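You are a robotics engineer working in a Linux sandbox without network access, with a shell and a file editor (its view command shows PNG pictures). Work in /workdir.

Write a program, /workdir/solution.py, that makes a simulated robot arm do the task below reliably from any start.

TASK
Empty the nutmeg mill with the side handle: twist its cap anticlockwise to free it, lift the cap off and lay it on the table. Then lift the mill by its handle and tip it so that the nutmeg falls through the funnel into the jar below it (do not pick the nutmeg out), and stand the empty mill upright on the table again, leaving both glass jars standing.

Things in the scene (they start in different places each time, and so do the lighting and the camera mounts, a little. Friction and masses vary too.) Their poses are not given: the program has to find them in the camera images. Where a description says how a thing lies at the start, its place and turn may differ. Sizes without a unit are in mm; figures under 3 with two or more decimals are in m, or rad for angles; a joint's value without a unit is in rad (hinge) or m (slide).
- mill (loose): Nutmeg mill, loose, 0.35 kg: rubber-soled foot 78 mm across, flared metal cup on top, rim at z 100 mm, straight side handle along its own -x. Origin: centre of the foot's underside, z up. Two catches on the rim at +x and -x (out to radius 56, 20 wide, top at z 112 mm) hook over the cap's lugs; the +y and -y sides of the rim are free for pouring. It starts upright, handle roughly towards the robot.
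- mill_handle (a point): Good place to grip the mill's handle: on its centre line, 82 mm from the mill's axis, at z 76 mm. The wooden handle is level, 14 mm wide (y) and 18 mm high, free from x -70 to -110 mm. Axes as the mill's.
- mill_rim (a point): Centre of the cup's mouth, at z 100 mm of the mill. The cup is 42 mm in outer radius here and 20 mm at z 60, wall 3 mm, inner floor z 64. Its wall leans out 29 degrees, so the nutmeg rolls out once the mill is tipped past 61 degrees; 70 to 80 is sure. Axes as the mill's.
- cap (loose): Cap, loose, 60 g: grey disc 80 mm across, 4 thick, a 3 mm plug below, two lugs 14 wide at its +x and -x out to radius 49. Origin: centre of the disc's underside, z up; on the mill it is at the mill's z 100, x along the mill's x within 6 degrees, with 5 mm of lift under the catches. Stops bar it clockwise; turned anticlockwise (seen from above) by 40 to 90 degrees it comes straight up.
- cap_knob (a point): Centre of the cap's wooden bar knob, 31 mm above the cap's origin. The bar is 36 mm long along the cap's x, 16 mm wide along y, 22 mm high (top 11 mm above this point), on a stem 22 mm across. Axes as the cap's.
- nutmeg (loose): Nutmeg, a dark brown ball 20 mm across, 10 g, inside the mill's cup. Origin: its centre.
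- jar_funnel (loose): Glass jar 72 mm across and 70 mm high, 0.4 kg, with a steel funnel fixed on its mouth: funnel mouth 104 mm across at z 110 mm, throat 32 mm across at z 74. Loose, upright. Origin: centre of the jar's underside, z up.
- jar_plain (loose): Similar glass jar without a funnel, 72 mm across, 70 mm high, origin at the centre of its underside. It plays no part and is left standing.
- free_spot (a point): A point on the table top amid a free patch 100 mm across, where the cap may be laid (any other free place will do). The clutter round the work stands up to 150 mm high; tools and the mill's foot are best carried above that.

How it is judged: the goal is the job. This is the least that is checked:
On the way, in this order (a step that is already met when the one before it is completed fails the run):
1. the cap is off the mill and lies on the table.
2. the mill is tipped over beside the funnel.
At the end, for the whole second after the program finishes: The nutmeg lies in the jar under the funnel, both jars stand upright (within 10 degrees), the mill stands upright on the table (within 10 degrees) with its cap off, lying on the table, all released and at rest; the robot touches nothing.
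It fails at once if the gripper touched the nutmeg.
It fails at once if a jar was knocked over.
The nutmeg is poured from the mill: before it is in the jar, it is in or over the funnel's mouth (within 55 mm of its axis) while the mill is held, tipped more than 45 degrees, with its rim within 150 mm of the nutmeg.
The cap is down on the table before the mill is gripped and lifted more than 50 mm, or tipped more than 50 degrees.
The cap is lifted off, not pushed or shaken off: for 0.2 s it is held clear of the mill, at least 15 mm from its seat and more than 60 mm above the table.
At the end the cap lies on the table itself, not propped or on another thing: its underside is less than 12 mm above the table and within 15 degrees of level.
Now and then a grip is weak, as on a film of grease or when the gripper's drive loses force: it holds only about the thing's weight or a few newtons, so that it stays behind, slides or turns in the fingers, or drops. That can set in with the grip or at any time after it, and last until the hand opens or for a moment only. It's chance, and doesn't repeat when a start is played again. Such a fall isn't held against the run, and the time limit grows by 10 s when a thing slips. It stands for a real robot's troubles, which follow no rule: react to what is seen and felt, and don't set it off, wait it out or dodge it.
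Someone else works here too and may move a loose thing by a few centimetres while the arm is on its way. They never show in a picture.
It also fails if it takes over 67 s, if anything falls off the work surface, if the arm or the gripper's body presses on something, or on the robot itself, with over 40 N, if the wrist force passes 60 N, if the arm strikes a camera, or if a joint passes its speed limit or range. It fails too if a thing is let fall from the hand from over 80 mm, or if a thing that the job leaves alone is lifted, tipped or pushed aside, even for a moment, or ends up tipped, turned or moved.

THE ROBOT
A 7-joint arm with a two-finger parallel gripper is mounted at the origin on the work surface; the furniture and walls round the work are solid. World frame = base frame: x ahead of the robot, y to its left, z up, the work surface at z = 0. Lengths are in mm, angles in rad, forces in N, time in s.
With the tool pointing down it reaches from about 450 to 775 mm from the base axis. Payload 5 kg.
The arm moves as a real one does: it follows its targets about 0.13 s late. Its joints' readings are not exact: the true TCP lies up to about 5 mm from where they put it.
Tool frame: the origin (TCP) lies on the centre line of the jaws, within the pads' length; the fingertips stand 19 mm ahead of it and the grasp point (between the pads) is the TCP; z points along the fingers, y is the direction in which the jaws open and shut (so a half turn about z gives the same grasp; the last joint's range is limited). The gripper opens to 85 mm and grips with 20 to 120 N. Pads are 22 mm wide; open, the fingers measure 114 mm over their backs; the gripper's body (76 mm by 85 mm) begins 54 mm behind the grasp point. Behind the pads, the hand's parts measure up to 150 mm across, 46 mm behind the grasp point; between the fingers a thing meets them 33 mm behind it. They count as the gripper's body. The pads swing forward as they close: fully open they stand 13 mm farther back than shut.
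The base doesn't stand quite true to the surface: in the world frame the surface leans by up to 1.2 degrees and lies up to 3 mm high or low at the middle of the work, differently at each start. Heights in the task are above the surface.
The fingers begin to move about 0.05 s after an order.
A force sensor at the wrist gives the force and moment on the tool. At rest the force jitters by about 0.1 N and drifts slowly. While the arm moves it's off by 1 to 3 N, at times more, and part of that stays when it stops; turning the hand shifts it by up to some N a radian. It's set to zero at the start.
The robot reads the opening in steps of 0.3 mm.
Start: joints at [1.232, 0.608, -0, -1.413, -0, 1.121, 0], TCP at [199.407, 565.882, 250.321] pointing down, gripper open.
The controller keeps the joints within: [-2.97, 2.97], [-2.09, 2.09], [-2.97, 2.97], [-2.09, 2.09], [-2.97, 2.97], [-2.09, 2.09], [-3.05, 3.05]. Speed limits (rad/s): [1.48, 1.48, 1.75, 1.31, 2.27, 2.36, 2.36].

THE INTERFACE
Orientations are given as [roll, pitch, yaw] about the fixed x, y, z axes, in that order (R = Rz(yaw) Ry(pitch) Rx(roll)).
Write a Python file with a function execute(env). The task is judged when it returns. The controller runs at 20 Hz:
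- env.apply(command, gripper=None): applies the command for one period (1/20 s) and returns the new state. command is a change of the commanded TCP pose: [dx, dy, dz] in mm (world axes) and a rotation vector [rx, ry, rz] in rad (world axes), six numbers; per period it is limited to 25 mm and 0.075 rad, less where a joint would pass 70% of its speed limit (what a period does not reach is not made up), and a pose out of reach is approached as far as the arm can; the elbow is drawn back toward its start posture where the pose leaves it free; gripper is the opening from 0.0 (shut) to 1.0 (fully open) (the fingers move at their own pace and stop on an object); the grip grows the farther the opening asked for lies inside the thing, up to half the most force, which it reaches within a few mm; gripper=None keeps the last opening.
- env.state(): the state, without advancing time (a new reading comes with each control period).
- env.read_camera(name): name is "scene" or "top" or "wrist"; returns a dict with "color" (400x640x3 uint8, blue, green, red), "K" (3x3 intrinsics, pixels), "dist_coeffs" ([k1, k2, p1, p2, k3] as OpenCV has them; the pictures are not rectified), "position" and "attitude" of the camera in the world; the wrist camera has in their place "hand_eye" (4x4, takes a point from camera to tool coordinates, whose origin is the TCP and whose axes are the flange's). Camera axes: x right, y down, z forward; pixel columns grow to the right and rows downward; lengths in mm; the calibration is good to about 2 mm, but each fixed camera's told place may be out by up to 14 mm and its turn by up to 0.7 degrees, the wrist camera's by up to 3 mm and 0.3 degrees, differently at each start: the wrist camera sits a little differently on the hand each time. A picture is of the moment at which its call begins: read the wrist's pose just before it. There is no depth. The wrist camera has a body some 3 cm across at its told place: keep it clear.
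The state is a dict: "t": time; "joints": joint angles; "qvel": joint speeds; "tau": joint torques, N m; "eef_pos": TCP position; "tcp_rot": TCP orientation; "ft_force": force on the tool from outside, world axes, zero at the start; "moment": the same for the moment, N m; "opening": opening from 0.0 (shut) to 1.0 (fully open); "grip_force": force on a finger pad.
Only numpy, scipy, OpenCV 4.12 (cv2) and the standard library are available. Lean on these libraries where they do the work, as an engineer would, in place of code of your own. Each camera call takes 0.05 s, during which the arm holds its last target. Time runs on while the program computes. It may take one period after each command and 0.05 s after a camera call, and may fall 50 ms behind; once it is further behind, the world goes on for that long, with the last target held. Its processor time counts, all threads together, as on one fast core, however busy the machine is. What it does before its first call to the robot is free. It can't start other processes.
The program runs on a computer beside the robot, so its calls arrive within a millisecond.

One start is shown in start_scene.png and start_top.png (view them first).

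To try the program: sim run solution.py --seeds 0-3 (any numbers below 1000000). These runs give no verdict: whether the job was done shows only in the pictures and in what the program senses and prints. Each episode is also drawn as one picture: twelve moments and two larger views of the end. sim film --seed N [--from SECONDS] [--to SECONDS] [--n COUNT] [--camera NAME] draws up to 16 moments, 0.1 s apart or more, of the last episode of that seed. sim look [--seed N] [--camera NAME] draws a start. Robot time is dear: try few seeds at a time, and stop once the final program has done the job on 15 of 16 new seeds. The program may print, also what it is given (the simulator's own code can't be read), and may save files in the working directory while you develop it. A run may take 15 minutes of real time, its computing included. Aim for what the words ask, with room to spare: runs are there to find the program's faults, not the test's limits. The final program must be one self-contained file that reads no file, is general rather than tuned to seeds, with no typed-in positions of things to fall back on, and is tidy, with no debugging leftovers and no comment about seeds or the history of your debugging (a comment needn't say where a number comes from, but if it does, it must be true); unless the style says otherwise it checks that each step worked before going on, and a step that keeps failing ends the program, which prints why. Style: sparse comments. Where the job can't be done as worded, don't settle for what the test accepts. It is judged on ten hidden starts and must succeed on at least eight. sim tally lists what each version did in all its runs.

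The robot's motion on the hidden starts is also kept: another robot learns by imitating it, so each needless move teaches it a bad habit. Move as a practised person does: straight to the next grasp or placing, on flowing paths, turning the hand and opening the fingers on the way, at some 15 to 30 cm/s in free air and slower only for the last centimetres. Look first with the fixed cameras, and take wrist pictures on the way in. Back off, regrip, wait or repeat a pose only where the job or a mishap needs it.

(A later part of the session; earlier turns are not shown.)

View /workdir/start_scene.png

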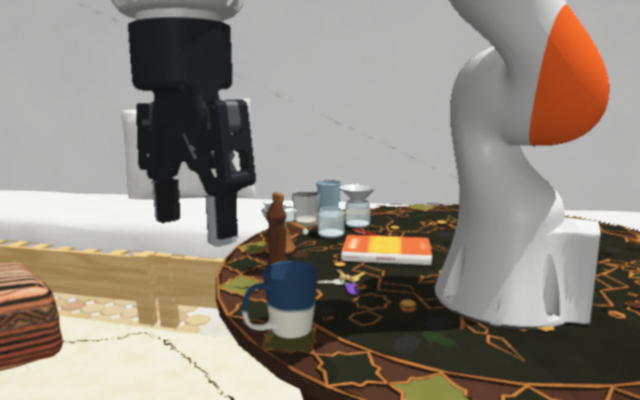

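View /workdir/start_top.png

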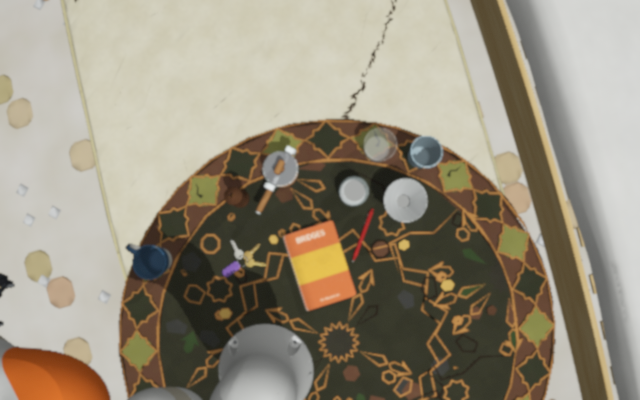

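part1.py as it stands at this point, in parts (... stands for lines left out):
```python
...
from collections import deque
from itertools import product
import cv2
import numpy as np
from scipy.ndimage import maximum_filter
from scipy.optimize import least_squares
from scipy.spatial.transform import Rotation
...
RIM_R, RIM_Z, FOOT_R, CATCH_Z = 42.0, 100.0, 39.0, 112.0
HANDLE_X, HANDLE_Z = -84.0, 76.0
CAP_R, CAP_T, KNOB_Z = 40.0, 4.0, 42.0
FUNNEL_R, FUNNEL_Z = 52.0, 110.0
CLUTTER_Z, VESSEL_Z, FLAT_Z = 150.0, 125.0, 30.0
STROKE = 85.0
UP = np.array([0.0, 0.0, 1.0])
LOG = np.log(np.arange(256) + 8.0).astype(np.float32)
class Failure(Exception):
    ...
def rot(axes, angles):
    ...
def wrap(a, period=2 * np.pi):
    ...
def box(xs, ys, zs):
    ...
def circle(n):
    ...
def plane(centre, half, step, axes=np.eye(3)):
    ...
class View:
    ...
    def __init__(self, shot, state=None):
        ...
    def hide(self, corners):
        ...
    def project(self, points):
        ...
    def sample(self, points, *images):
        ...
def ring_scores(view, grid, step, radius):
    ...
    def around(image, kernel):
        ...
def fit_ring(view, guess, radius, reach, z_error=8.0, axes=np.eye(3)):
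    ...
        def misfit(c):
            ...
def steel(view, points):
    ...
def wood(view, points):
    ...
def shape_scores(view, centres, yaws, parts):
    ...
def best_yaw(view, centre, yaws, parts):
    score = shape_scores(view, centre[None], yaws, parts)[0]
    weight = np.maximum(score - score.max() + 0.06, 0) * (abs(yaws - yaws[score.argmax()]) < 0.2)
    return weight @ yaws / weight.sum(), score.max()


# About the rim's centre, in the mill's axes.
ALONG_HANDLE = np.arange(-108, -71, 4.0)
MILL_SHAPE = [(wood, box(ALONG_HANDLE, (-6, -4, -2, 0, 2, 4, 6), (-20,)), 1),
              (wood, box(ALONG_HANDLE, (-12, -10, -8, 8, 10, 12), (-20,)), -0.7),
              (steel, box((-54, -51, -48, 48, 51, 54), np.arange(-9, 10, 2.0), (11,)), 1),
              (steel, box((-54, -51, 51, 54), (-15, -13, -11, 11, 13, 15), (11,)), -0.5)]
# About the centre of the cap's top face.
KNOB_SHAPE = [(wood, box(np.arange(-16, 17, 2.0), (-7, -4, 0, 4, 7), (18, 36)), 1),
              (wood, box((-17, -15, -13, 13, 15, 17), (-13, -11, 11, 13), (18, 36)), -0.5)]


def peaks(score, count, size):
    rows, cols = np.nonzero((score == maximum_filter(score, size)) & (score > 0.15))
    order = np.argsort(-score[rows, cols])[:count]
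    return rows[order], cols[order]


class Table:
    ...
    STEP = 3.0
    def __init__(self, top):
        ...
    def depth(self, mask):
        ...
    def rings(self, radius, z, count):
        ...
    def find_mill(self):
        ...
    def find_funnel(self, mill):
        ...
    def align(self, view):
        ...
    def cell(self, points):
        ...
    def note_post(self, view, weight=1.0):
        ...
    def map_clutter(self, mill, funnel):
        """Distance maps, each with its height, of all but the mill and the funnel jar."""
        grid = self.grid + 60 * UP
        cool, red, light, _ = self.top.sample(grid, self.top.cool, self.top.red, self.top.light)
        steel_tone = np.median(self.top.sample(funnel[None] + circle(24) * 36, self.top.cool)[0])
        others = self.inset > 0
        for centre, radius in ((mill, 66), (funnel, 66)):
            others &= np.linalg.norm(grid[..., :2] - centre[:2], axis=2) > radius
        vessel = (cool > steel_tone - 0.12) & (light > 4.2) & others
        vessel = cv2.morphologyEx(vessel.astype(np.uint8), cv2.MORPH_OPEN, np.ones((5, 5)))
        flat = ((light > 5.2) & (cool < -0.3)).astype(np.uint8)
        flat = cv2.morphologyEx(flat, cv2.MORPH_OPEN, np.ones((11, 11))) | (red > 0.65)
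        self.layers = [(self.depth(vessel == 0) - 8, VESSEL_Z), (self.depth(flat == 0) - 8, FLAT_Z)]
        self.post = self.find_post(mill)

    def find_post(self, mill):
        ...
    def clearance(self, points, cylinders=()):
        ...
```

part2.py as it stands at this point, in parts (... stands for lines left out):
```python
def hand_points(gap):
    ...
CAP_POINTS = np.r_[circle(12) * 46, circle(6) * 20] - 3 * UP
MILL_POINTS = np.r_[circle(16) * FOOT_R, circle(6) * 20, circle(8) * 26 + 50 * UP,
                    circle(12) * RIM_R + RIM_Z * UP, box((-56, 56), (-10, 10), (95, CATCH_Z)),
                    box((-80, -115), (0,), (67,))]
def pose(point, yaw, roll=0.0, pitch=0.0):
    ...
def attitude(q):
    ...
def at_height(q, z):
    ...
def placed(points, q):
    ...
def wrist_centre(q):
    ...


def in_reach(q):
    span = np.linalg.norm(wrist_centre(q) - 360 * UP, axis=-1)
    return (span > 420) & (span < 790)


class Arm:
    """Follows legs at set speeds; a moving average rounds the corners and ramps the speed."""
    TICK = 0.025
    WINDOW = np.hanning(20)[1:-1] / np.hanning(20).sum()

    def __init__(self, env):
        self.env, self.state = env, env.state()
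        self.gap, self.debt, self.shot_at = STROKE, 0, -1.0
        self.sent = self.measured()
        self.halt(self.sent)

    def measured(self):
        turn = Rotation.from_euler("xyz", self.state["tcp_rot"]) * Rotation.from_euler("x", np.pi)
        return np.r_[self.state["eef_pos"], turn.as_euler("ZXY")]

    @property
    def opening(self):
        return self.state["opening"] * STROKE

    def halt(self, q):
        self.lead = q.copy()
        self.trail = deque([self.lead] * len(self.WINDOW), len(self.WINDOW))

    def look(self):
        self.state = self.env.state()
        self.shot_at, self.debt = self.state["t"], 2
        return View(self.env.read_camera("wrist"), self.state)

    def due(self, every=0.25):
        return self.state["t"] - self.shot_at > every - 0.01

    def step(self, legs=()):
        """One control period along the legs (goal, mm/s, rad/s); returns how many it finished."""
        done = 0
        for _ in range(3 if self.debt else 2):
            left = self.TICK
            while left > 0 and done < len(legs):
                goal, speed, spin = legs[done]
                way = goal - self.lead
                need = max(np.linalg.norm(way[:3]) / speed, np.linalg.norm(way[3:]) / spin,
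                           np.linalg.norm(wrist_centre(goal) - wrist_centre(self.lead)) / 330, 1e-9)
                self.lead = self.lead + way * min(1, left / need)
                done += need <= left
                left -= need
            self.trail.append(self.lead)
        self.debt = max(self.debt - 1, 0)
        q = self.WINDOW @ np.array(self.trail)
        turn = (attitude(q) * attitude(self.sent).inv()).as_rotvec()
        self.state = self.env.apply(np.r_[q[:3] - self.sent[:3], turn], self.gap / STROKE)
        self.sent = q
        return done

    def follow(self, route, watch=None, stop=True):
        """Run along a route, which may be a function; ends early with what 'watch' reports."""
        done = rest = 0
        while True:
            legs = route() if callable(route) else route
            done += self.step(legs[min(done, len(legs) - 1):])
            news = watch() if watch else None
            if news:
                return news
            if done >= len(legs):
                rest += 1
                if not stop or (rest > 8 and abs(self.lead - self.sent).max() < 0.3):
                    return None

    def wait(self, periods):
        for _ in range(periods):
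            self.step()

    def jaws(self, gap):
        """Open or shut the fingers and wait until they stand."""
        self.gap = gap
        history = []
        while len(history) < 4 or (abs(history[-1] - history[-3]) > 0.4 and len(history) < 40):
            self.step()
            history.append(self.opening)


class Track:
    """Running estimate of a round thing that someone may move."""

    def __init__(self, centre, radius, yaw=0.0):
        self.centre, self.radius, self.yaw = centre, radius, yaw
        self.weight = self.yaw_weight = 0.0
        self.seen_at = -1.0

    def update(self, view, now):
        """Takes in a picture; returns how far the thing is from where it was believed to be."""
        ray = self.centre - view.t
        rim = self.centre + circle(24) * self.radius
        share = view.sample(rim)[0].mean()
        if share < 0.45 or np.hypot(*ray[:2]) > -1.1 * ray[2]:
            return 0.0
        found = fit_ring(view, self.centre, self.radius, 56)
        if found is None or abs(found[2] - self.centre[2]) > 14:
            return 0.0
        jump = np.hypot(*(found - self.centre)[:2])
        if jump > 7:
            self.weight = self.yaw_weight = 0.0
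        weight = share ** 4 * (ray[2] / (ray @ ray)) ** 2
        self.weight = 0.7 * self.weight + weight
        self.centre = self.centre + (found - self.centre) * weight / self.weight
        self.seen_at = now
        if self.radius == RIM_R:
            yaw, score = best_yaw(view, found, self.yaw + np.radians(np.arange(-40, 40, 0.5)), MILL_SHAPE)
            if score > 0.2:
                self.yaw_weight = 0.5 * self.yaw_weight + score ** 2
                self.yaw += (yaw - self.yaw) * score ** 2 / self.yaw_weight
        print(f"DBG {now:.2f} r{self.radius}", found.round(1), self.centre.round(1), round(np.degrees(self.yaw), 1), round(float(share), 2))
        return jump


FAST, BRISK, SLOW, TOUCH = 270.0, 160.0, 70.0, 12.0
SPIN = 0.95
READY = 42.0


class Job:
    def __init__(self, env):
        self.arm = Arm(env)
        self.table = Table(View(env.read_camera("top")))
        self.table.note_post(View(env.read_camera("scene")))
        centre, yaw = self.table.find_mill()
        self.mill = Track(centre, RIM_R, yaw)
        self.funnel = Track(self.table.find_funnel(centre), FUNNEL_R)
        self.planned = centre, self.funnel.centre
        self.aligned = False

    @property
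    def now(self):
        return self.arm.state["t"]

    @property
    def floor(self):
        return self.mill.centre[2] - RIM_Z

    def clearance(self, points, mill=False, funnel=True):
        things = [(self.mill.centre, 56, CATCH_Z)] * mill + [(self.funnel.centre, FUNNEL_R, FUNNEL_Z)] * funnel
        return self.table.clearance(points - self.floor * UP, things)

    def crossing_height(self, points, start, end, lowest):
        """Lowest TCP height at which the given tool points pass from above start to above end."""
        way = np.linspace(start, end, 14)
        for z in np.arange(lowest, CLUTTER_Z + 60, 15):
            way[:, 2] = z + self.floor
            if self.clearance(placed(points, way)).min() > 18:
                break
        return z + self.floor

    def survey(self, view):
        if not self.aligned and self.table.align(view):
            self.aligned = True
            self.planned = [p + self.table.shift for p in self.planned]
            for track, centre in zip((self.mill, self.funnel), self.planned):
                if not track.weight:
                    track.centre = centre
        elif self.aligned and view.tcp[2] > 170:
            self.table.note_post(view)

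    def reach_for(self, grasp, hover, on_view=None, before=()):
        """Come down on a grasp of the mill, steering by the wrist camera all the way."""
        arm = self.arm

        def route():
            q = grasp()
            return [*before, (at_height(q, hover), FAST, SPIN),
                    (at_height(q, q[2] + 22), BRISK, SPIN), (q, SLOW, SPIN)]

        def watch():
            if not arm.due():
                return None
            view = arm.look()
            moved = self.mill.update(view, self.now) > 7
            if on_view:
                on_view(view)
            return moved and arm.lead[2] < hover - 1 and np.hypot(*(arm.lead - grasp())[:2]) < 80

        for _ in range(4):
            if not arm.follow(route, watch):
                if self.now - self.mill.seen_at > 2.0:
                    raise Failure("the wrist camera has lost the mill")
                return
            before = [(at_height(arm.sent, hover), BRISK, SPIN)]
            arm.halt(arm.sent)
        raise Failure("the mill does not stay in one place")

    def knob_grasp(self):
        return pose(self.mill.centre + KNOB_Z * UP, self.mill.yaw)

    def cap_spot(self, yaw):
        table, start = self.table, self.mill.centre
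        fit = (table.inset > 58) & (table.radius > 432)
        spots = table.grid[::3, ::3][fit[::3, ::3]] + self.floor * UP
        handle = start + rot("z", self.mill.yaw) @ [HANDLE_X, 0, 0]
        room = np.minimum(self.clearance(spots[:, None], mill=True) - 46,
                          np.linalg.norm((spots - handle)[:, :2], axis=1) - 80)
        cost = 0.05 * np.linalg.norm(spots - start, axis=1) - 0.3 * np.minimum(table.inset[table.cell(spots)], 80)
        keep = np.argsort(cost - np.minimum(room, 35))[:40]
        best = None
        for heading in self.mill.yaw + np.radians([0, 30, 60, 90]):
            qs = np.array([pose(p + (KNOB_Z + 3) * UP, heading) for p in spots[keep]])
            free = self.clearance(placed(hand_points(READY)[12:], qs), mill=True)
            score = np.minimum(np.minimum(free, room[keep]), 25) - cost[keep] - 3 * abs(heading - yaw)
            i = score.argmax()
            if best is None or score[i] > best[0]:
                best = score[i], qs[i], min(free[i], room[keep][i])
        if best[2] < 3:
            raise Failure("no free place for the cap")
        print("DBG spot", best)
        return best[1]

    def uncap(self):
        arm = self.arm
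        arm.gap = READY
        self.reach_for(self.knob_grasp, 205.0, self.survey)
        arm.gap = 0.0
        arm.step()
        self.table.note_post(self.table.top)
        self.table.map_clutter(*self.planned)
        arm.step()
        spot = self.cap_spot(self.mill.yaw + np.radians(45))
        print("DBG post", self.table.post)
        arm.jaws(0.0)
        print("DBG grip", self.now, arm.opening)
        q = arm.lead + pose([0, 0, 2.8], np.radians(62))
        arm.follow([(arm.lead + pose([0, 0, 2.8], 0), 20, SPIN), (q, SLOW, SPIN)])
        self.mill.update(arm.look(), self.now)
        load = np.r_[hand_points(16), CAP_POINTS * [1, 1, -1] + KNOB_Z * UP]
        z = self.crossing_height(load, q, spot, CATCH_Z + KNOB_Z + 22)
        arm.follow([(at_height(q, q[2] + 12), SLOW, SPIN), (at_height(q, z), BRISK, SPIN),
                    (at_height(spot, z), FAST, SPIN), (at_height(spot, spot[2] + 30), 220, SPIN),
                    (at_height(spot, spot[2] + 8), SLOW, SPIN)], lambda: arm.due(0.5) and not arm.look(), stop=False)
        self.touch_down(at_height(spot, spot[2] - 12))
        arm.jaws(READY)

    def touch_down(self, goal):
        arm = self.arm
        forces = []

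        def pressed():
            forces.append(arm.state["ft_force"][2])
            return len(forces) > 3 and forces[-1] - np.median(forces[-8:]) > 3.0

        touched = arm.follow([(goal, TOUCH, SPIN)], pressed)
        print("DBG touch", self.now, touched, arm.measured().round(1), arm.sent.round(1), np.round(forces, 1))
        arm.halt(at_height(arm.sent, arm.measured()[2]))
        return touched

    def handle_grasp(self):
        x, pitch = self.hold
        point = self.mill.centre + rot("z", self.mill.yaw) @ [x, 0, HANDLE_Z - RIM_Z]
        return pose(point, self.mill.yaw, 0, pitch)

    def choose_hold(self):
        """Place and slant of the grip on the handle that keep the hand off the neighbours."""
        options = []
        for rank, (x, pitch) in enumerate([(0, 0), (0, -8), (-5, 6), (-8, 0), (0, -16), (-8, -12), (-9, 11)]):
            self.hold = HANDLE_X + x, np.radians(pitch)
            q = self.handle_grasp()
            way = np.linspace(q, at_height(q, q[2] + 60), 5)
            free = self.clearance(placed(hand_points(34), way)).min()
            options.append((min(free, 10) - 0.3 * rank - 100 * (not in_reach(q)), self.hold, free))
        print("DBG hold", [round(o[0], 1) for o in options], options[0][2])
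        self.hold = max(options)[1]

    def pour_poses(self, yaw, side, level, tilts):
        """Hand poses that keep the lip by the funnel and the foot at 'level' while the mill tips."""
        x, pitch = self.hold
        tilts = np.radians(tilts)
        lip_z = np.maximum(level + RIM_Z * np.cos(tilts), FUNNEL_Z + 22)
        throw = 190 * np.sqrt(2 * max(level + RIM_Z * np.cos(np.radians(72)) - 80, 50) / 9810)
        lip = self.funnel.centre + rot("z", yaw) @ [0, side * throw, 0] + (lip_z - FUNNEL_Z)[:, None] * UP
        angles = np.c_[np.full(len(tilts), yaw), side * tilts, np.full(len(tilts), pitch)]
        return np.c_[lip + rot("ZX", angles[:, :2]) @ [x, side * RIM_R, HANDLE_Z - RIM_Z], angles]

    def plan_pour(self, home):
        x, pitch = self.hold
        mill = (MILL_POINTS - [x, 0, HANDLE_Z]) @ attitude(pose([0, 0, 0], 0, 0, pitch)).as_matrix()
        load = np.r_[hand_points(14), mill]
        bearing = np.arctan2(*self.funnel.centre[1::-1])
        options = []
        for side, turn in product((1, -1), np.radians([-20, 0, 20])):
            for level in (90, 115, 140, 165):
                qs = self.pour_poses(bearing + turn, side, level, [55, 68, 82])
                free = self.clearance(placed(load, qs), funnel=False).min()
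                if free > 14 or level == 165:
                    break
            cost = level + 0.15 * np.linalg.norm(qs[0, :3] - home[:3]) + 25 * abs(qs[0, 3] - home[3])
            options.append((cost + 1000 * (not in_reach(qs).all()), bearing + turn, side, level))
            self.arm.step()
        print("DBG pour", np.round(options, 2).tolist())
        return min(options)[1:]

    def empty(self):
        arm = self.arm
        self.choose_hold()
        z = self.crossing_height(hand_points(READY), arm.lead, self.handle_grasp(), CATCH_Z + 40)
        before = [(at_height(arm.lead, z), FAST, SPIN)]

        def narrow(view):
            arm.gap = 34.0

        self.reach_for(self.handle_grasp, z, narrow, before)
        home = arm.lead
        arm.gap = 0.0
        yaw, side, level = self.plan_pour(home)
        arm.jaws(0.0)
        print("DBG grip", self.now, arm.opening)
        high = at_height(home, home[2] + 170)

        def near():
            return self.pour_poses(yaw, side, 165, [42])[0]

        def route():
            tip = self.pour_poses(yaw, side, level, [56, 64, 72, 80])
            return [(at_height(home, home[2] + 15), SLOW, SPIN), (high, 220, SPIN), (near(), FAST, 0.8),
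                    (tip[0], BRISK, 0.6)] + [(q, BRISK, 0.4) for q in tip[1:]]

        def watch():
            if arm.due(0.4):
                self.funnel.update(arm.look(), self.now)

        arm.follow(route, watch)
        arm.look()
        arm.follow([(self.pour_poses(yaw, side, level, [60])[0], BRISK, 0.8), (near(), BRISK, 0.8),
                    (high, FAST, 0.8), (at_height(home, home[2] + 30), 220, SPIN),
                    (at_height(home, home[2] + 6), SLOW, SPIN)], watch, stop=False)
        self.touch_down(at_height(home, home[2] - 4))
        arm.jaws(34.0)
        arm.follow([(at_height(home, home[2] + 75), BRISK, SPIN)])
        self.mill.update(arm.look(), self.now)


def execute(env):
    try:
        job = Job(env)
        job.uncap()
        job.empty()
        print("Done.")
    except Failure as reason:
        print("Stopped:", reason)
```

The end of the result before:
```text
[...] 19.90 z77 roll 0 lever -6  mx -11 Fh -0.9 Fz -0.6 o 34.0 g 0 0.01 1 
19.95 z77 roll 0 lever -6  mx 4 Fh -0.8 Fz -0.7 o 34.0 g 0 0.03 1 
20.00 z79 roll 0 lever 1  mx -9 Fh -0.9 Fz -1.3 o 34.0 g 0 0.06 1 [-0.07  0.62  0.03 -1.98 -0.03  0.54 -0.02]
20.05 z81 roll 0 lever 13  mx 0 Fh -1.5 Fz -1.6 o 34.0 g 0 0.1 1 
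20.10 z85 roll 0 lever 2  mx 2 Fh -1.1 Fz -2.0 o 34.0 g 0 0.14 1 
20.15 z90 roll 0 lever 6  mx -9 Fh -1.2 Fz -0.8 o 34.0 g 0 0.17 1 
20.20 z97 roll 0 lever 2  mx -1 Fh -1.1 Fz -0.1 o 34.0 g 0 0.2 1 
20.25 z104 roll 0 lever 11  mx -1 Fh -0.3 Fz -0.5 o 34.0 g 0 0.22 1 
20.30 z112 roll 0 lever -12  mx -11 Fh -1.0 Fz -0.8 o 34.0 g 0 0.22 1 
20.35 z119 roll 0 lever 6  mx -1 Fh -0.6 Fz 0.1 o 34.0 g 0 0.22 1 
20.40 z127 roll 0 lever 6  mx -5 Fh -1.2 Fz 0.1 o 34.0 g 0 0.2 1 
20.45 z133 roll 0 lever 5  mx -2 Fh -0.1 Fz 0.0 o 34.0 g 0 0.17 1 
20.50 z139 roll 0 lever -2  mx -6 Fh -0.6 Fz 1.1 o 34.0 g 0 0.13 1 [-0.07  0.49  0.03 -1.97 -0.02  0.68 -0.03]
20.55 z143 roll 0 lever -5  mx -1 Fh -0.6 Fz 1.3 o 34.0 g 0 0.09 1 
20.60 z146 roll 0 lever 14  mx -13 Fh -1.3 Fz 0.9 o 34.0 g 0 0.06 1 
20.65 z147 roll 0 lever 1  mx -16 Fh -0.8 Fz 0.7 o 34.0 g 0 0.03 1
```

```bash
cd /workdir; python3 - <<'E'
s=open('part1.py').read()
s=s.replace("(steel, box((-54, -51, -48, 48, 51, 54), np.arange(-9, 10, 2.0), (11,)), 1)","(steel, box((-54, -52, -50, 50, 52, 54), np.arange(-9, 10, 2.0), (11,)), 1)")
a=s.index("# About the centre of the cap's top face."); b=s.index("def peaks(")
s=s[:a]+'''CUP_INSIDE = np.concatenate([circle(n) * r + (z - RIM_Z) * UP for n, r, z in
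                             ((6, 4, 74), (12, 10, 74), (18, 17, 76), (24, 25, 86), (28, 32, 96))])


def holds_nutmeg(view, rim, axes=np.eye(3)):
    brown, seen = wood(view, rim + CUP_INSIDE[None] @ axes.T)
    return (brown * seen).sum() > 2.5


def match_knob(view, top):
    """Heading of the wooden knob on a disc with its top face at 'top', and the overlap (0..1)."""
    def outline(*solids):
        mask = np.zeros(view.cool.shape, np.uint8)
        for points in solids:
            cv2.fillConvexPoly(mask, cv2.convexHull(np.rint(view.project(points + top)).astype(np.int32)), 1)
        return mask

    stem = np.r_[circle(12) * 11, circle(12) * 11 + 16 * UP]
    bar = box((-17.5, 17.5), (-7.5, 7.5), (16, 38))
    region = (outline(circle(24) * (CAP_R - 3), circle(24) * 20 + 38 * UP) > 0) & (view.open > 0.5)
    brown = (view.red[region] > 0.15) & (view.cool[region] < -0.25)
    yaws = np.radians(np.arange(0, 180, 5.0))
    shapes = np.array([outline(stem, bar @ turn.T)[region] > 0 for turn in rot("z", yaws)])
    overlap = (shapes & brown).sum(1) / np.maximum((shapes | brown).sum(1), 1)
    return yaws[overlap.argmax()], overlap.max()


def find_cap(view, below):
    """Top face's centre and heading of a cap lying at any height round the table point 'below'."""
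    rings = []
    for z in np.arange(CAP_T, 130, 12):
        grid = plane(below + z * UP, 210, 3.0)
        score = ring_scores(view, grid, 3.0, CAP_R)
        at = peaks(score, 4, 15)
        knob = wood(view, grid[at][:, None] + box((-5, 0, 5), (-5, 0, 5), (30,)))[0].mean(1) if len(at[0]) else 0
        rings += zip(score[at] + knob, map(tuple, grid[at]))
    best = 0.55, None
    for _, guess in sorted(rings, reverse=True)[:5]:
        top = fit_ring(view, np.array(guess), CAP_R, 4, z_error=20)
        if top is not None:
            yaw, overlap = match_knob(view, top)
            if overlap > best[0]:
                best = overlap, (top, yaw)
    return best[1]


'''+s[b:]
s=s.replace("vessel = (cool > steel_tone - 0.12) & (light > 4.2) & others","vessel = (cool > steel_tone + np.where(light > 4.3, -0.12, 0.1)) & others")
open('part1.py','w').write(s)
s=open('part2.py').read()
s=s[:s.index("class Arm:")].replace("span > 420","span > 416")
s+='''class Arm:
    """Follows legs (goal, mm/s, rad/s); a moving average rounds the corners and ramps the speed."""
    TICK = 0.025
    WINDOW = np.hanning(20)[1:-1] / np.hanning(20).sum()
    LAG = np.array([0.02, 0.26, 0.35, 0.2, 0.1, 0.04, 0.03])  # the arm's measured impulse response

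    def __init__(self, env):
        self.env, self.state = env, env.state()
        self.gap, self.shot_at, self.owed = STROKE, -1.0, 0
        self.sent = self.measured()
        self.history = np.tile(self.sent, (len(self.LAG), 1))
        self.halt()

    @property
    def now(self):
        return self.state["t"]

    @property
    def opening(self):
        return self.state["opening"] * STROKE

    def measured(self):
        turn = Rotation.from_euler("xyz", self.state["tcp_rot"]) * Rotation.from_euler("x", np.pi)
        return np.r_[self.state["eef_pos"], turn.as_euler("ZXY")]

    def halt(self, q=None):
        self.lead = self.sent if q is None else q
        self.trail = deque([self.lead] * len(self.WINDOW), len(self.WINDOW))

    def brake(self):
        """Slow down along the present line of travel."""
        self.lead = 2 * self.sent - self.history[2]
        self.trail.clear()
        self.trail.extend(np.linspace(2 * self.sent - self.lead, self.lead, 8))
        self.trail.extendleft([self.trail[0]] * 5)
        self.trail.extend([self.lead] * 5)

    def look(self):
        self.shot_at, self.owed = self.now, 1
        state = self.env.state()
        return View(self.env.read_camera("wrist"), state)

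    def send(self, q):
        turn = (attitude(q) * attitude(self.sent).inv()).as_rotvec()
        before = self.now
        self.state = self.env.apply(np.r_[q[:3] - self.sent[:3], turn], self.gap / STROKE)
        held = max(round((self.now - before) * 20) - 1, 0)
        self.history = np.vstack([q, *[self.sent] * held, self.history])[:len(self.LAG)]
        # The controller drops what one period cannot do; that shows as a lasting error.
        error = self.measured() - self.LAG @ self.history
        slack = np.repeat([0.5, 0.003], 3) + 0.06 * abs(self.history[0] - self.history[4])
        self.history += 0.4 * (error - np.clip(error, -slack, slack))
        self.sent = self.history[0].copy()

    def step(self, legs=(), ticks=2):
        """One control period along the legs; returns how many of them it finished."""
        done = 0
        for _ in range(ticks + self.owed):
            left = self.TICK
            while left > 0 and done < len(legs):
                goal, speed, spin = legs[done]
                way = goal - self.lead
                need = max(np.linalg.norm(way[:3]) / speed, np.linalg.norm(way[3:]) / spin,
                           np.linalg.norm(wrist_centre(goal) - wrist_centre(self.lead)) / 320, 1e-9)
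                self.lead = self.lead + way * min(1, left / need)
                done += need <= left
                left -= need
            self.trail.append(self.lead)
        self.owed = 0
        self.send(self.WINDOW @ np.array(self.trail))
        return done

    def follow(self, route, feel=None, see=None, every=0.25, stop=True):
        """Run along a route (legs, or a function giving them) until feel() or see(view) has news."""
        done = rest = 0
        while True:
            legs = route() if callable(route) else route
            # A picture holds the arm for a period, which the steps on either side make up.
            picture = see and self.now - self.shot_at > every - 0.06
            done += self.step(legs[min(done, len(legs) - 1):], 3 if picture else 2)
            news = (feel and feel()) or (picture and see(self.look()))
            if news:
                return news
            rest += done >= len(legs)
            if rest and (not stop or rest > 7 and abs(self.lead - self.sent).max() < 0.3):
                return None

    def glance(self):
        self.step(ticks=3)
        return self.look()

    def shut(self):
        self.gap = 0.0
        openings = []
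        while len(openings) < 4 or (openings[-3] - openings[-1] > 0.7 and len(openings) < 30):
            self.step()
            openings.append(self.opening)

    def release(self, gap):
        self.gap = gap
        for _ in range(3):
            self.step()


class Track:
    """Running estimate of a round thing that someone may move."""

    def __init__(self, centre, radius, yaw=0.0):
        self.centre, self.radius, self.yaw = centre, radius, yaw
        self.weight = self.yaw_weight = 0.0
        self.seen_at = -np.inf

    def update(self, view, now, reach=56):
        """Takes in a picture; returns whether the thing is no longer where it was."""
        ray = self.centre - view.t
        share = view.sample(self.centre + circle(24) * self.radius)[0].mean()
        if share < 0.35 or np.hypot(*ray[:2]) > -1.1 * ray[2]:
            return False
        found = fit_ring(view, self.centre, self.radius, reach)
        if found is None or abs(found[2] - self.centre[2]) > (14 if not self.weight else 9):
            print(f"DBG {now:.2f} r{self.radius} miss", found, round(float(share), 2))
            return False
        moved = np.hypot(*(found - self.centre)[:2]) > 7
        if moved:
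            self.weight = self.yaw_weight = 0.0
        weight = share ** 4 * (ray[2] / (ray @ ray)) ** 2
        self.weight = 0.7 * self.weight + weight
        self.centre = self.centre + (found - self.centre) * weight / self.weight
        self.seen_at = now
        if self.radius == RIM_R:
            yaw, score = best_yaw(view, found, self.yaw + np.radians(np.arange(-40, 40, 0.5)), MILL_SHAPE)
            if score > 0.2:
                self.yaw_weight = 0.5 * self.yaw_weight + score ** 2
                self.yaw += (yaw - self.yaw) * score ** 2 / self.yaw_weight
        print(f"DBG {now:.2f} r{self.radius}", found.round(1), self.centre.round(1), round(np.degrees(self.yaw), 1), round(float(share), 2), "MOVED" * int(moved))
        return moved


FAST, BRISK, SLOW, TOUCH = 270.0, 170.0, 70.0, 15.0
SPIN = 0.9
KNOB_GAP, HANDLE_GAP = 42.0, 34.0
TWIST = np.radians(62)
CARRY = CLUTTER_Z + 17


class Job:
    def __init__(self, env):
        self.arm = Arm(env)
        self.table = Table(View(env.read_camera("top")))
        self.table.note_post(View(env.read_camera("scene")))
        centre, yaw = self.table.find_mill()
        self.mill = Track(centre, RIM_R, yaw)
        self.funnel = Track(self.table.find_funnel(centre), FUNNEL_R)
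        self.first_seen = [centre, self.funnel.centre]
        self.aligned = False
        self.floor = 0.0
        self.loose_cap = None   # its track, once it has left its seat
        self.cap_turn = 0.0     # its heading on its seat, from the mill's
        self.hold = HANDLE_X, 0.0
        self.poured = False

    def clearance(self, points, mill=False, funnel=True):
        things = [(self.mill.centre, 56, CATCH_Z)] * mill + [(self.funnel.centre, FUNNEL_R, FUNNEL_Z)] * funnel
        return self.table.clearance(points - self.floor * UP, things)

    def crossing_height(self, points, start, end, lowest):
        """Lowest TCP height at which the given tool points pass from above start to above end."""
        way = np.linspace(start, end, 14)
        for z in np.arange(lowest, CLUTTER_Z + 75, 12) + self.floor:
            way[:, 2] = z
            if self.clearance(placed(points, way)).min() > 17:
                break
        return z

    def survey(self, view):
        if self.table.layers:
            return
        if not self.aligned and self.table.align(view):
            self.aligned = True
            self.first_seen = [p + self.table.shift for p in self.first_seen]
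            for track, centre in zip((self.mill, self.funnel), self.first_seen):
                if not track.weight:
                    track.centre = centre
        elif self.aligned and view.tcp[2] > 170:
            self.table.note_post(view)

    def reach_for(self, track, grasp, hover, on_move=None):
        """Come down on a grasp from the height 'hover', steering by the wrist camera."""
        arm = self.arm

        def away():
            return np.hypot(*(arm.sent - grasp())[:2])

        def route():
            q = grasp()
            return rise + [(at_height(q, hover), FAST, SPIN),
                           (at_height(q, q[2] + 20), BRISK, SPIN), (q, SLOW, SPIN)]

        def see(view):
            moved = track.update(view, arm.now)
            self.survey(view)
            if moved and on_move:
                on_move()
            return moved and descending()

        def descending():
            return arm.lead[2] < hover - 1 and away() < 90 and arm.lead[2] < arm.sent[2] + 1

        for _ in range(4):
            rise = [(at_height(arm.lead, hover), FAST, SPIN)] * int(arm.lead[2] < hover - 1)
            if away() > 350:
                arm.follow(route, lambda: away() < 350)
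            if arm.follow(route, see=see):
                arm.brake()
            elif arm.now - track.seen_at < 1.2:
                return
        raise Failure("the wrist camera cannot fix what is to be gripped")

    def touch_down(self, legs):
        """Follow the legs until the table takes the load; returns whether it did."""
        arm, forces = self.arm, []

        def pressed():
            forces.append(arm.state["ft_force"][2])
            rise = forces[-1] - np.median(forces[-10:])
            return len(forces) > 3 and rise > (2.5 if arm.history[1, 2] - arm.sent[2] < 1.2 else 7.0)

        touched = arm.follow(legs, pressed)
        arm.halt(at_height(arm.sent, arm.measured()[2]))
        print("DBG touch", arm.now, touched, arm.measured().round(1), arm.sent.round(1), np.round(forces[-6:], 1))
        return touched

    # The cap

    def knob_grasp(self):
        if self.loose_cap:
            return pose(self.loose_cap.centre + (KNOB_Z - CAP_T) * UP, self.loose_cap.yaw)
        return pose(self.mill.centre + KNOB_Z * UP, self.mill.yaw + self.cap_turn)

    def cap_spot(self):
        """Hand pose for laying the cap down: near, with room for cap and hand."""
        table, start = self.table, self.mill.centre
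        fit = (table.inset > 58) & (table.radius > 432)
        spots = table.grid[::3, ::3][fit[::3, ::3]] + self.floor * UP
        handle = start + rot("z", self.mill.yaw) @ [HANDLE_X, 0, 0]
        room = np.minimum(self.clearance(spots[:, None], mill=True) - 46,
                          np.linalg.norm((spots - handle)[:, :2], axis=1) - 80)
        cost = 0.05 * np.linalg.norm(spots - start, axis=1) - 0.3 * np.minimum(table.inset[table.cell(spots)], 80)
        keep = np.argsort(cost - np.minimum(room, 35))[:40]
        options = []
        for turn in np.radians([30, 0, 60, 90, -30]):
            qs = np.array([pose(p + (KNOB_Z + 3) * UP, self.mill.yaw + turn) for p in spots[keep]])
            free = np.minimum(self.clearance(placed(hand_points(KNOB_GAP)[12:], qs), mill=True), room[keep])
            score = np.minimum(free, 25) - cost[keep] - 4 * abs(turn - TWIST / 2)
            options += zip(score, free, map(tuple, qs))
        _, free, q = max(options)
        print("DBG spot", np.round(q, 1), free)
        if free < 3:
            raise Failure("there is no free place for the cap")
        return np.array(q)

    def untwist(self, lost):
        """Turn the cap clear of the catches; it floats meanwhile, or it would drag the mill round."""
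        arm, mill = self.arm, self.mill
        q = arm.lead + pose(2.5 * UP, 0)
        for _ in range(3):
            turn = max(mill.yaw + TWIST - q[3], 0)
            legs = [(q, 20, SPIN), (q + pose([0, 0, 0], turn), SLOW, SPIN)]
            q = legs[1][0]
            if arm.follow(legs, lost, stop=False):
                return False
            view = arm.glance()
            yaw, score = best_yaw(view, mill.centre, mill.yaw + np.radians(np.arange(-30, 75, 1.0)), MILL_SHAPE)
            print("DBG twist", np.degrees([yaw, mill.yaw, arm.measured()[3]]).round(1), score)
            if abs(yaw - mill.yaw) < np.radians(10):
                return True
            mill.yaw, mill.yaw_weight = yaw, 0.0
        raise Failure("the mill keeps turning with its cap")

    def move_cap(self):
        """One try at taking the cap to the table; returns whether it was seen to lie there."""
        arm = self.arm
        arm.gap = KNOB_GAP
        self.reach_for(self.loose_cap or self.mill, self.knob_grasp, self.floor + 205)
        arm.gap = 0.0
        arm.step()
        if not self.table.layers:
            self.floor = self.mill.centre[2] - RIM_Z
            self.table.map_clutter(*self.first_seen)
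            print("DBG post", self.table.post, self.aligned)
            arm.step()
        spot = self.cap_spot()
        arm.shut()
        print("DBG grip", arm.now, arm.opening)

        def lost():
            return not 10 < arm.opening < 26

        def hang(view):
            top = fit_ring(view, view.tcp - (KNOB_Z - CAP_T + sag[-1]) * UP, CAP_R, 8, z_error=12)
            if top is not None and np.hypot(*(view.tcp - self.mill.centre)[:2]) > 50:
                sag.append(view.tcp[2] - top[2] - KNOB_Z + CAP_T)

        if lost() or not (self.loose_cap or self.untwist(lost)):
            return False
        q, sag = arm.lead, [0.0]
        load = np.r_[hand_points(16), CAP_POINTS * [1, 1, -1] + KNOB_Z * UP]
        z = self.crossing_height(load, q, spot, max(CATCH_Z + KNOB_Z + 24, q[2] + 25))
        legs = [(at_height(q, q[2] + 12), SLOW, SPIN), (at_height(q, z), BRISK, SPIN),
                (at_height(spot, z), FAST, SPIN), (at_height(spot, spot[2] + 45), 220, SPIN)]
        if arm.follow(legs, lost, stop=False):
            return False
        hang(arm.glance())
        print("DBG sag", sag)
        spot[2] += sag[-1] * (sag[-1] > 4)
        touched = self.touch_down([(at_height(spot, spot[2] + 22), BRISK, SPIN),
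                                   (at_height(spot, spot[2] + 6), SLOW, SPIN),
                                   (at_height(spot, spot[2] - 12), TOUCH, SPIN)])
        arm.release(HANDLE_GAP)
        arm.follow([(at_height(spot, self.floor + CATCH_Z + 20), FAST, SPIN)], stop=False)
        top = fit_ring(arm.glance(), np.r_[spot[:2], self.floor + CAP_T + 3], CAP_R, 20)
        print("DBG laid", top)
        return touched and top is not None and top[2] < self.floor + 17

    def recover_cap(self):
        """Find the cap after a mishap; returns whether it lies on the table."""
        arm = self.arm
        arm.brake()
        arm.gap = KNOB_GAP
        here = arm.lead
        back = -rot("z", here[3])[:, 0]
        for z, shift in ((215, 0), (300, 0), (300, 70)):
            q = at_height(here + pose(back * shift, 0), self.floor + z)
            arm.follow([(at_height(arm.lead, max(arm.lead[2], self.floor + 200)), BRISK, SPIN), (q, FAST, SPIN)])
            view = arm.look()
            found = find_cap(view, np.r_[q[:2], self.floor])
            if found:
                break
        else:
            raise Failure("the cap slipped and is not to be seen the right way up")
        top, yaw = found
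        print("DBG cap found", top, np.degrees(yaw))
        if np.hypot(*(top - self.mill.centre)[:2]) < 6:
            self.loose_cap = None
            self.cap_turn = wrap(yaw - self.mill.yaw - TWIST / 2, np.pi) + TWIST / 2
            return False
        self.loose_cap = Track(top, CAP_R, here[3] + wrap(yaw - here[3], np.pi))
        return top[2] < self.floor + 14

    def uncap(self):
        for _ in range(4):
            if self.move_cap() or self.recover_cap():
                return
            print("The cap is not on the table yet: gripping it again.")
        raise Failure("the cap could not be taken to the table")

    # The mill

    def handle_grasp(self):
        x, pitch = self.hold
        point = self.mill.centre + rot("z", self.mill.yaw) @ [x, 0, HANDLE_Z - RIM_Z]
        return pose(point, self.mill.yaw, 0, pitch)

    def choose_hold(self):
        """Place and slant of the grip on the handle that keep the hand off the neighbours."""
        options = []
        for rank, (x, pitch) in enumerate([(0, 0), (0, -8), (-5, 6), (-8, 0), (0, -16), (-8, -12), (-9, 11)]):
            self.hold = HANDLE_X + x, np.radians(pitch)
            q = self.handle_grasp()
            way = np.linspace(q, at_height(q, q[2] + 80), 6)
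            free = self.clearance(placed(hand_points(HANDLE_GAP), way)).min()
            options.append((min(free, 10) - 0.3 * rank - 100 * (not in_reach(q)), self.hold))
        print("DBG hold", [round(float(o[0]), 1) for o in options])
        self.hold = max(options)[1]

    def held_mill(self, view, sag=0.0):
        """Rim centre and axes of the mill in the hand, if it has sagged by that angle."""
        x, pitch = self.hold
        axes = view.hand @ rot("x", np.pi) @ rot("y", sag - pitch)
        return view.tcp + axes @ [-x, 0, RIM_Z - HANDLE_Z], axes

    def measure_sag(self, view, sags):
        """How far the cup has swung down about the pads, or None if its rim is not seen."""
        def score(sag):
            rim, axes = self.held_mill(view, sag)
            return ring_scores(view, plane(rim, 56, 2.0, axes), 2.0, RIM_R)[24:33, 24:33].max()

        sag = max(sags, key=score)
        rim, axes = self.held_mill(view, sag)
        found = fit_ring(view, rim, RIM_R, 10, 12, axes)
        if found is None:
            return None
        expected, actual = (np.array([rim, found]) - view.tcp) @ axes
        return sag + np.arctan2(expected[2], expected[0]) - np.arctan2(actual[2], actual[0])

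    def pour_poses(self, yaw, side, level, tilts):
        """Hand poses that keep the lip over the funnel and the foot at 'level' while the mill tips."""
        x, pitch = self.hold
        tilts = np.radians(tilts)
        lip_z = np.maximum(level + RIM_Z * np.cos(tilts), FUNNEL_Z + 22)
        throw = 190 * np.sqrt(2 * max(level - 50, 50) / 9810)
        lip = self.funnel.centre + rot("z", yaw) @ [0, side * throw, 0] + (lip_z - FUNNEL_Z)[:, None] * UP
        angles = np.c_[np.full(len(tilts), yaw), side * tilts, np.full(len(tilts), pitch)]
        return np.c_[lip + rot("ZX", angles[:, :2]) @ [x, side * RIM_R, HANDLE_Z - RIM_Z], angles]

    def pour_level(self, yaw, side):
        """Lowest level of the foot at which mill and hand pass over the neighbours."""
        x, pitch = self.hold
        mill = (MILL_POINTS - [x, 0, HANDLE_Z]) @ attitude(pose([0, 0, 0], 0, 0, pitch)).as_matrix()
        load = np.r_[hand_points(14), mill]
        for level in (90, 115, 143):
            qs = self.pour_poses(yaw, side, level, [54, 62, 70, 82])
            if self.clearance(placed(load, qs), funnel=False).min() > 14:
                return level
        return CARRY

    def plan_pour(self, home):
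        bearing = np.arctan2(*self.funnel.centre[1::-1])
        options = []
        for side, yaw in product((1, -1), bearing + np.radians([-20, 0, 20])):
            level = self.pour_level(yaw, side)
            qs = self.pour_poses(yaw, side, level, [40, 60, 85])
            cost = level + 0.2 * np.linalg.norm(qs[1, :3] - home[:3]) + 50 * abs(yaw - home[3])
            options.append((cost + 1000 * (not in_reach(qs).all()), yaw, side))
            print("DBG pour", side, round(np.degrees(yaw)), level, round(options[-1][0]), end="; ")
        print()
        return min(options)[1:]

    def lever(self):
        """Moment of the load about the level line across the handle, N m."""
        return self.arm.state["moment"] @ rot("z", self.arm.sent[3])[:, 1]

    def carry_and_pour(self, home, yaw, side, unloaded):
        """Lift the mill, empty it and bring it back above its place; returns any mishap."""
        arm, funnel, levers = self.arm, self.funnel, []
        high = at_height(home, home[2] + CARRY + 3)

        def slipped():
            if arm.state["eef_pos"][2] > home[2] + 5:
                levers.append(self.lever() - unloaded)
            if arm.opening < 7 or len(levers) > 2 and max(levers[-3:]) < 0.14:
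                return "the mill slipped"

        def sagged(view):
            if view.hand[2, 2] < -0.9 and view.tcp[2] > home[2] + 15:
                sag = self.measure_sag(view, np.radians([0, 12, 24]))
                print("DBG sag", round(arm.now, 2), sag and round(np.degrees(sag), 1))
                if sag is not None and abs(sag) > np.radians(9):
                    return "the mill turned in the fingers"

        def steer(view):
            news = sagged(view)
            rim, axes = self.held_mill(view)
            view.hide(rim + circle(16) @ axes.T * (RIM_R + 3))
            funnel.update(view, arm.now)
            return news

        def emptied(view):
            self.poured = view.hand[2, 2] > -0.55 and not holds_nutmeg(view, *self.held_mill(view))
            if not self.poured:
                steer(view)
            return self.poured

        def near():
            return self.pour_poses(yaw, side, CARRY, [42])[0]

        def tipping(tilts):
            return lambda: [(q, BRISK, 0.65 if tilt < 58 else 0.4)
                            for tilt, q in zip(tilts, self.pour_poses(yaw, side, level, tilts))]

        start = arm.now
        mishap = (arm.follow([(at_height(home, home[2] + 15), 55, SPIN), (at_height(home, home[2] + 110), 220, SPIN)],
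                             slipped, stop=False)
                  or arm.follow(lambda: [(high, 220, SPIN), (near(), FAST, 0.8)], slipped, steer, 0.3, stop=False))
        if not mishap and funnel.seen_at < start:
            mishap = arm.follow(lambda: [(near(), FAST, 0.8)], slipped, steer)
            mishap = mishap or (funnel.seen_at < start and "the funnel was not seen")
        if mishap:
            return mishap
        level = self.pour_level(yaw, side)
        news = (arm.follow(tipping([56, 64, 72, 80]), slipped, emptied, 0.3)
                or arm.follow(tipping([88, 96]), slipped, emptied, 0.3))
        print("DBG poured", arm.now, level, np.degrees(arm.measured()[4]))
        if not self.poured:
            return news or "the nutmeg stayed in the cup"
        legs = [(self.pour_poses(yaw, side, level, [60])[0], BRISK, 0.8), (near(), BRISK, 0.8), (high, FAST, 0.8)]
        return arm.follow(legs, slipped, stop=False) or sagged(arm.glance())

    def bring_back(self, home):
        """After a mishap: bring the mill above its place, hand upright; returns how far it hangs."""
        arm = self.arm
        arm.brake()
        if arm.lead[2] > home[2] + 70:
            z = home[2] + CARRY + 70
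            if np.hypot(*(arm.lead - home)[:2]) < 6:
                z = max(arm.lead[2], home[2] + 85)
            arm.follow([(at_height(arm.lead, z), 220, SPIN), (at_height(home, z), FAST, 0.8)],
                       lambda: arm.opening < 7)
        else:
            arm.follow([(arm.lead, SLOW, SPIN)])
        if arm.opening < 7:
            return None
        sag = self.measure_sag(arm.look(), np.radians(np.arange(-6, 85, 6)))
        print("DBG hang", sag and np.degrees(sag), self.lever())
        if sag is None:
            sag = np.radians(np.interp(self.lever(), [0.0, 0.14, 0.28], [63, 37, 0]))
        return max(sag, 0.0)

    def stand(self, home, sag):
        """Set the mill on its place. One that hangs askew is rolled upright over its foot's far edge."""
        arm = self.arm
        edge = np.array([self.hold[0] - FOOT_R, 0, HANDLE_Z])

        def tilted(angle):
            return home + pose(rot("z", home[3]) @ (rot("y", angle) @ edge - edge), 0)

        q = tilted(sag)
        legs = [(at_height(q, q[2] + dz), speed, SPIN) for dz, speed in ((28, 220), (5, SLOW))
                if arm.lead[2] > q[2] + dz]
        if sag < np.radians(3):
            self.touch_down(legs + [(at_height(home, home[2] - 3), TOUCH, SPIN)])
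        else:
            legs += [(tilted(a), 50, SPIN) for a in np.linspace(sag, 0.02, 8)]
            if arm.follow(legs, lambda: np.linalg.norm(arm.state["ft_force"]) > 30):
                arm.halt(arm.measured())
        arm.release(HANDLE_GAP)

    def empty(self):
        arm, mill = self.arm, self.mill
        for _ in range(4):
            self.choose_hold()
            z = self.crossing_height(hand_points(HANDLE_GAP), arm.lead, self.handle_grasp(), CATCH_Z + 40)
            arm.gap = HANDLE_GAP
            self.reach_for(mill, self.handle_grasp, z, self.choose_hold)
            home, unloaded = arm.lead, self.lever()
            arm.gap = 0.0
            arm.step()
            yaw, side = self.plan_pour(home)
            arm.shut()
            print("DBG grip", arm.now, arm.opening)
            if 9 < arm.opening < 20:
                mishap = self.carry_and_pour(home, yaw, side, unloaded)
                sag = self.bring_back(home) if mishap else 0.0
            else:
                mishap, sag = "the fingers missed the handle", None
            if mishap:
                print(f"Mishap at {arm.now:.1f} s: {mishap}.")
            if sag is None:
                arm.release(HANDLE_GAP)
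            else:
                self.stand(home, sag)
            view = self.check_standing(home, bool(mishap))
            if self.poured:
                return
            if not holds_nutmeg(view, mill.centre):
                raise Failure("the nutmeg was spilled")
        raise Failure("the mill could not be emptied")

    def check_standing(self, home, disturbed):
        """Draw the hand off and see that the mill stands; returns the picture that shows it."""
        arm, mill = self.arm, self.mill
        q = at_height(arm.lead, max(arm.lead[2], home[2] + 70))
        for reach in (56, 130):
            arm.follow([(q, BRISK, SPIN)])
            view = arm.look()
            mill.update(view, arm.now, reach)
            if mill.seen_at == arm.now:
                return view
            arm.follow([(at_height(q, self.floor + 260), FAST, SPIN)], stop=False)
            q = at_height(home, self.floor + 260)
        raise Failure("the mill is not to be seen standing upright")


def execute(env):
    try:
        job = Job(env)
        job.uncap()
        job.empty()
        print("Done: the cap is off, the nutmeg poured and the mill standing.")
    except Failure as reason:
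        print(f"Stopped: {reason}.")
'''
s=s.replace("self.check_standing(home, bool(mishap))","self.check_standing(home)").replace("def check_standing(self, home, disturbed)","def check_standing(self, home)")
open('part2.py','w').write(s)
s=open('part1.py').read()
s=s.replace("        self.post = self.find_post(mill)\n","        self.note_post(self.top)\n        self.post = self.find_post(mill)\n")
open('part1.py','w').write(s)
E
cat part1.py part2.py harness.py > dev.py; sim run dev.py --seeds 0,2,3
```

```text
seed 0: ran (22.75 s)
  peaks (forces smoothed over 0.04 s; joint_speed as a share of its limit): {'wrist_N': 16.14, 'joint_speed': 0.56}
  printed:
    LOG 2
    DBG 2.45 r42.0 [ 557.6 -106.8  103.5] [ 557.6 -106.8  103.5] -15.4 0.62 MOVED
    DBG 2.70 r42.0 [ 557.7 -107.1  103.9] [ 557.7 -107.1  103.8] -16.0 1.0 
    DBG 2.95 r42.0 [ 557.2 -107.   102.8] [ 557.3 -107.   103.1] -17.7 1.0 
    DBG 3.20 r42.0 [ 557.  -106.1  103.2] [ 557.2 -106.6  103.1] -17.9 0.96 
    DBG 3.45 r42.0 [ 557.  -106.   103.2] [ 557.2 -106.5  103.2] -18.1 0.56 
    DBG 3.70 r42.0 [ 556.5 -106.4  100.9] [ 557.1 -106.5  103. ] -18.2 0.46 
    DBG post [438. -12.   0.] True
    DBG spot [4.83e+02 7.80e+01 4.80e+01 2.00e-01 0.00e+00 0.00e+00] 28.38221252783815
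    DBG grip 4.25 16.84970725995316
    DBG twist [-22.  -18.2  30.5] 0.23928234
    DBG sag [0.0, np.float64(0.9393900310782328)]
    DBG touch 8.5 True [ 4.83e+02  7.80e+01  5.07e+01  2.00e-01 -0.00e+00  0.00e+00] [4.83e+02 7.80e+01 4.88e+01 2.00e-01 0.00e+00 0.00e+00] [-0.9 -1.  -0.6 -0.6 -0.5  4.1]
    DBG laid [483.41815821  76.81236095  12.50393329]
    DBG hold [10.0, 9.7, 9.4, 9.1, -96.4, -0.5, 8.2]
    DBG 9.55 r42.0 miss None 0.46
    DBG 9.80 r42.0 [ 557.9 -108.4  102. ] [ 557.5 -107.5  102.5] -17.6 1.0 
    DBG 10.05 r42.0 [ 557.7 -106.9  102.8] [ 557.6 -107.2  102.6] -17.7 0.92 
    DBG 10.30 r42.0 [ 557.7 -106.3  102.9] [ 557.7 -106.8  102.8] -17.3 0.88 
    DBG 10.55 r42.0 [ 557.9 -106.4  103.1] [ 557.7 -106.7  102.9] -17.2 0.71 
    DBG 10.80 r42.0 [ 557.8 -106.5  103.3] [ 557.8 -106.6  103. ] -17.7 0.67 
    DBG 11.05 r42.0 [ 557.8 -106.5  103.3] [ 557.8 -106.6  103.1] -18.5 0.62 
    DBG 11.30 r42.0 [ 557.9 -106.4  103.3] [ 557.8 -106.5  103.2] -19.5 0.62 
    DBG 11.55 r42.0 [ 557.8 -106.4  103.3] [ 557.8 -106.5  103.2] -20.5 0.62 
    DBG 11.80 r42.0 [ 557.7 -106.4  103.3] [ 557.8 -106.5  103.2] -20.5 0.62 
    DBG pour 1 -58 143 228; DBG pour 1 -38 143 210; DBG pour 1 -18 143 199; DBG pour -1 -58 143 241; DBG pour -1 -38 143 230; DBG pour -1 -18 143 224; 
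    DBG grip 12.2 13.006791569086651
    DBG sag 13.0 2.8
    DBG sag 13.3 2.7
    DBG sag 13.6 2.7
    DBG sag 13.9 2.6
    DBG sag 14.2 2.8
    DBG 14.75 r52.0 [ 523.6 -395.3  110.3] [ 523.6 -395.3  110.3] 0.0 0.42 MOVED
    DBG 15.00 r52.0 miss None 0.38
    DBG 15.30 r52.0 [ 523.4 -395.5  110.6] [ 523.5 -395.5  110.5] 0.0 0.46 
    DBG 15.60 r52.0 [ 523.4 -395.6  111. ] [ 523.5 -395.5  110.7] 0.0 0.42 
    DBG 15.90 r52.0 [ 523.6 -395.3  110.3] [ 523.5 -395.4  110.6] 0.0 0.38 
    DBG poured 16.8 143 76.22442292265117
    DBG sag 19.05 3.9
    DBG touch 20.4 True [ 4.791e+02 -7.650e+01  8.580e+01 -4.000e-01 -0.000e+00  0.000e+00] [ 4.791e+02 -7.700e+01  8.220e+01 -4.000e-01  0.000e+00  0.000e+00] [-3.5 -3.5 -3.6 -3.3 -3.6  0.9]
    DBG 21.30 r42.0 [ 556.  -108.1  103.2] [ 557.2 -107.   103.2] -21.1 0.83 
    Done: the cap is off, the nutmeg poured and the mill standing.
seed 2: ran (22.65 s)
  peaks (forces smoothed over 0.04 s; joint_speed as a share of its limit): {'wrist_N': 38.39, 'joint_speed': 0.59}
  printed:
    LOG 3
    DBG 1.85 r42.0 miss None 0.58
    DBG 2.10 r42.0 [501.2  32.6 103. ] [501.2  32.6 103. ] -30.1 1.0 
    DBG 2.35 r42.0 [501.5  33.1 102.2] [501.4  33.  102.4] -30.5 1.0 
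    DBG 2.60 r42.0 [502.   34.  102.4] [501.8  33.5 102.4] -31.2 1.0 
    DBG 2.85 r42.0 [501.7  35.2 101.2] [501.7  33.9 102.2] -31.5 0.73 
    DBG 3.10 r42.0 [501.6  35.5 100.6] [501.7  34.  102.1] -31.8 0.5 
    DBG 3.35 r42.0 [501.6  35.6 101.2] [501.7  34.1 102. ] -32.3 0.46 
    DBG post [ 456. -144.    0.] True
    DBG spot [393. 186.  47.  -0.   0.   0.] 33.50864027974441
    DBG grip 3.75 16.55409836065574
    DBG twist [-62.3 -32.3  16.9] 0.4703567
    DBG twist [-63.8 -62.3  23.9] 0.43576533
    DBG sag [0.0, np.float64(1.0580392497513742)]
    DBG touch 7.8 True [393.  186.   48.9  -0.   -0.    0. ] [393. 186.  47.  -0.   0.   0.] [-0.8 -0.5 -0.9 -1.1 -1.1 31.7]
    DBG laid [392.35180481 185.22364359  11.1609994 ]
    DBG hold [10.0, 9.7, 9.4, 9.1, 8.8, 8.5, 8.2]
    DBG 9.10 r42.0 [501.1  32.5 100.5] [501.7  34.  101.9] -30.6 0.46 
    DBG 9.35 r42.0 [501.6  33.9 101. ] [501.7  34.  101.7] -30.6 0.54 
    DBG 9.60 r42.0 [501.8  34.6 101.4] [501.7  34.3 101.5] -31.5 0.71 
    DBG 9.85 r42.0 [501.8  35.1 100.1] [501.8  34.8 100.6] -31.4 0.79 
    DBG 10.10 r42.0 [502.1  35.3 100.4] [501.9  35.1 100.5] -31.3 0.71 
    DBG 10.35 r42.0 [502.2  35.4 100.8] [502.   35.2 100.6] -31.5 0.62 
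    DBG pour 1 -68 143 257; DBG pour 1 -48 143 239; DBG pour 1 -28 90 176; DBG pour -1 -68 143 272; DBG pour -1 -48 143 261; DBG pour -1 -28 143 256; 
    DBG grip 10.85 13.006791569086651
    DBG sag 11.65 2.7
    DBG sag 11.95 3.0
    DBG sag 12.25 3.3
    DBG sag 12.55 3.2
    DBG sag 12.85 3.2
    DBG sag 13.15 2.8
    DBG 14.00 r52.0 [ 362.8 -396.7  103.2] [ 362.8 -396.7  103.2] 0.0 0.42 MOVED
    DBG 14.25 r52.0 [ 362.8 -396.5  103.6] [ 362.8 -396.6  103.4] 0.0 0.42 
    DBG 14.55 r52.0 [ 362.8 -396.5  103.5] [ 362.8 -396.6  103.5] 0.0 0.49 
    DBG 14.85 r52.0 [ 363.  -396.2  102.9] [ 362.9 -396.4  103.3] 0.0 0.42 
    DBG poured 16.05 90 73.37118066465669
    DBG sag 18.95 4.3
    DBG touch 20.3 True [430.6  78.6  83.9  -0.6  -0.    0. ] [430.4  79.1  79.6  -0.6   0.    0. ] [-4.2 -4.2 -4.3 -4.  -4.1  0.1]
    DBG 21.20 r42.0 [499.2  32.7 101.3] [500.9  34.2 100.9] -32.8 0.85 
    Done: the cap is off, the nutmeg poured and the mill standing.
seed 3: stopped at 10.58 s: the force at the wrist passed 60 N (10.58 s)
  peaks (forces smoothed over 0.04 s; joint_speed as a share of its limit): {'wrist_N': 65.3, 'joint_speed': 0.49}; upsets: ['jar_funnel was moved 25 mm at 3.0 s']
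  printed:
    LOG 4
    DBG 2.20 r42.0 miss None 0.67
    DBG 2.45 r42.0 [536.8 -41.8 101.7] [536.8 -41.8 101.7] -6.5 1.0 
    DBG 2.70 r42.0 [536.6 -42.2 100.1] [536.7 -42.1 100.6] -8.4 1.0 
    DBG 2.95 r42.0 [536.2 -41.5  99.7] [536.4 -41.8 100.1] -8.0 0.96 
    DBG 3.20 r42.0 [536.2 -41.4 100.5] [536.4 -41.7 100.2] -7.8 0.62 
    DBG 3.45 r42.0 [536.2 -41.4 100.5] [536.4 -41.7 100.2] -7.7 0.5 
    DBG post [468.  60.   0.] True
    DBG spot [4.11e+02 1.59e+02 4.52e+01 4.00e-01 0.00e+00 0.00e+00] 25.270329417268428
    DBG grip 4.0 16.55409836065574
    DBG twist [32.6 -7.7 40.9] 0.31163478
    DBG twist [45.5 32.6 82.3] 0.2647536
    DBG twist [47.7 45.5 96.1] 0.21937722
    DBG sag [0.0, np.float64(1.0010236256655531)]
    DBG touch 10.55 True [ 4.105e+02  1.589e+02  4.610e+01  4.000e-01 -0.000e+00  0.000e+00] [4.11e+02 1.59e+02 4.45e+01 4.00e-01 0.00e+00 0.00e+00] [-1.1 -1.4 -1.6 -1.1 -0.3 65.8]
seed 0 drawn, picture: /workdir/pics/film_11_0.png
seed 2 drawn, picture: /workdir/pics/film_11_2.png
seed 3 drawn, picture: /workdir/pics/film_11_3.png
3 run
```

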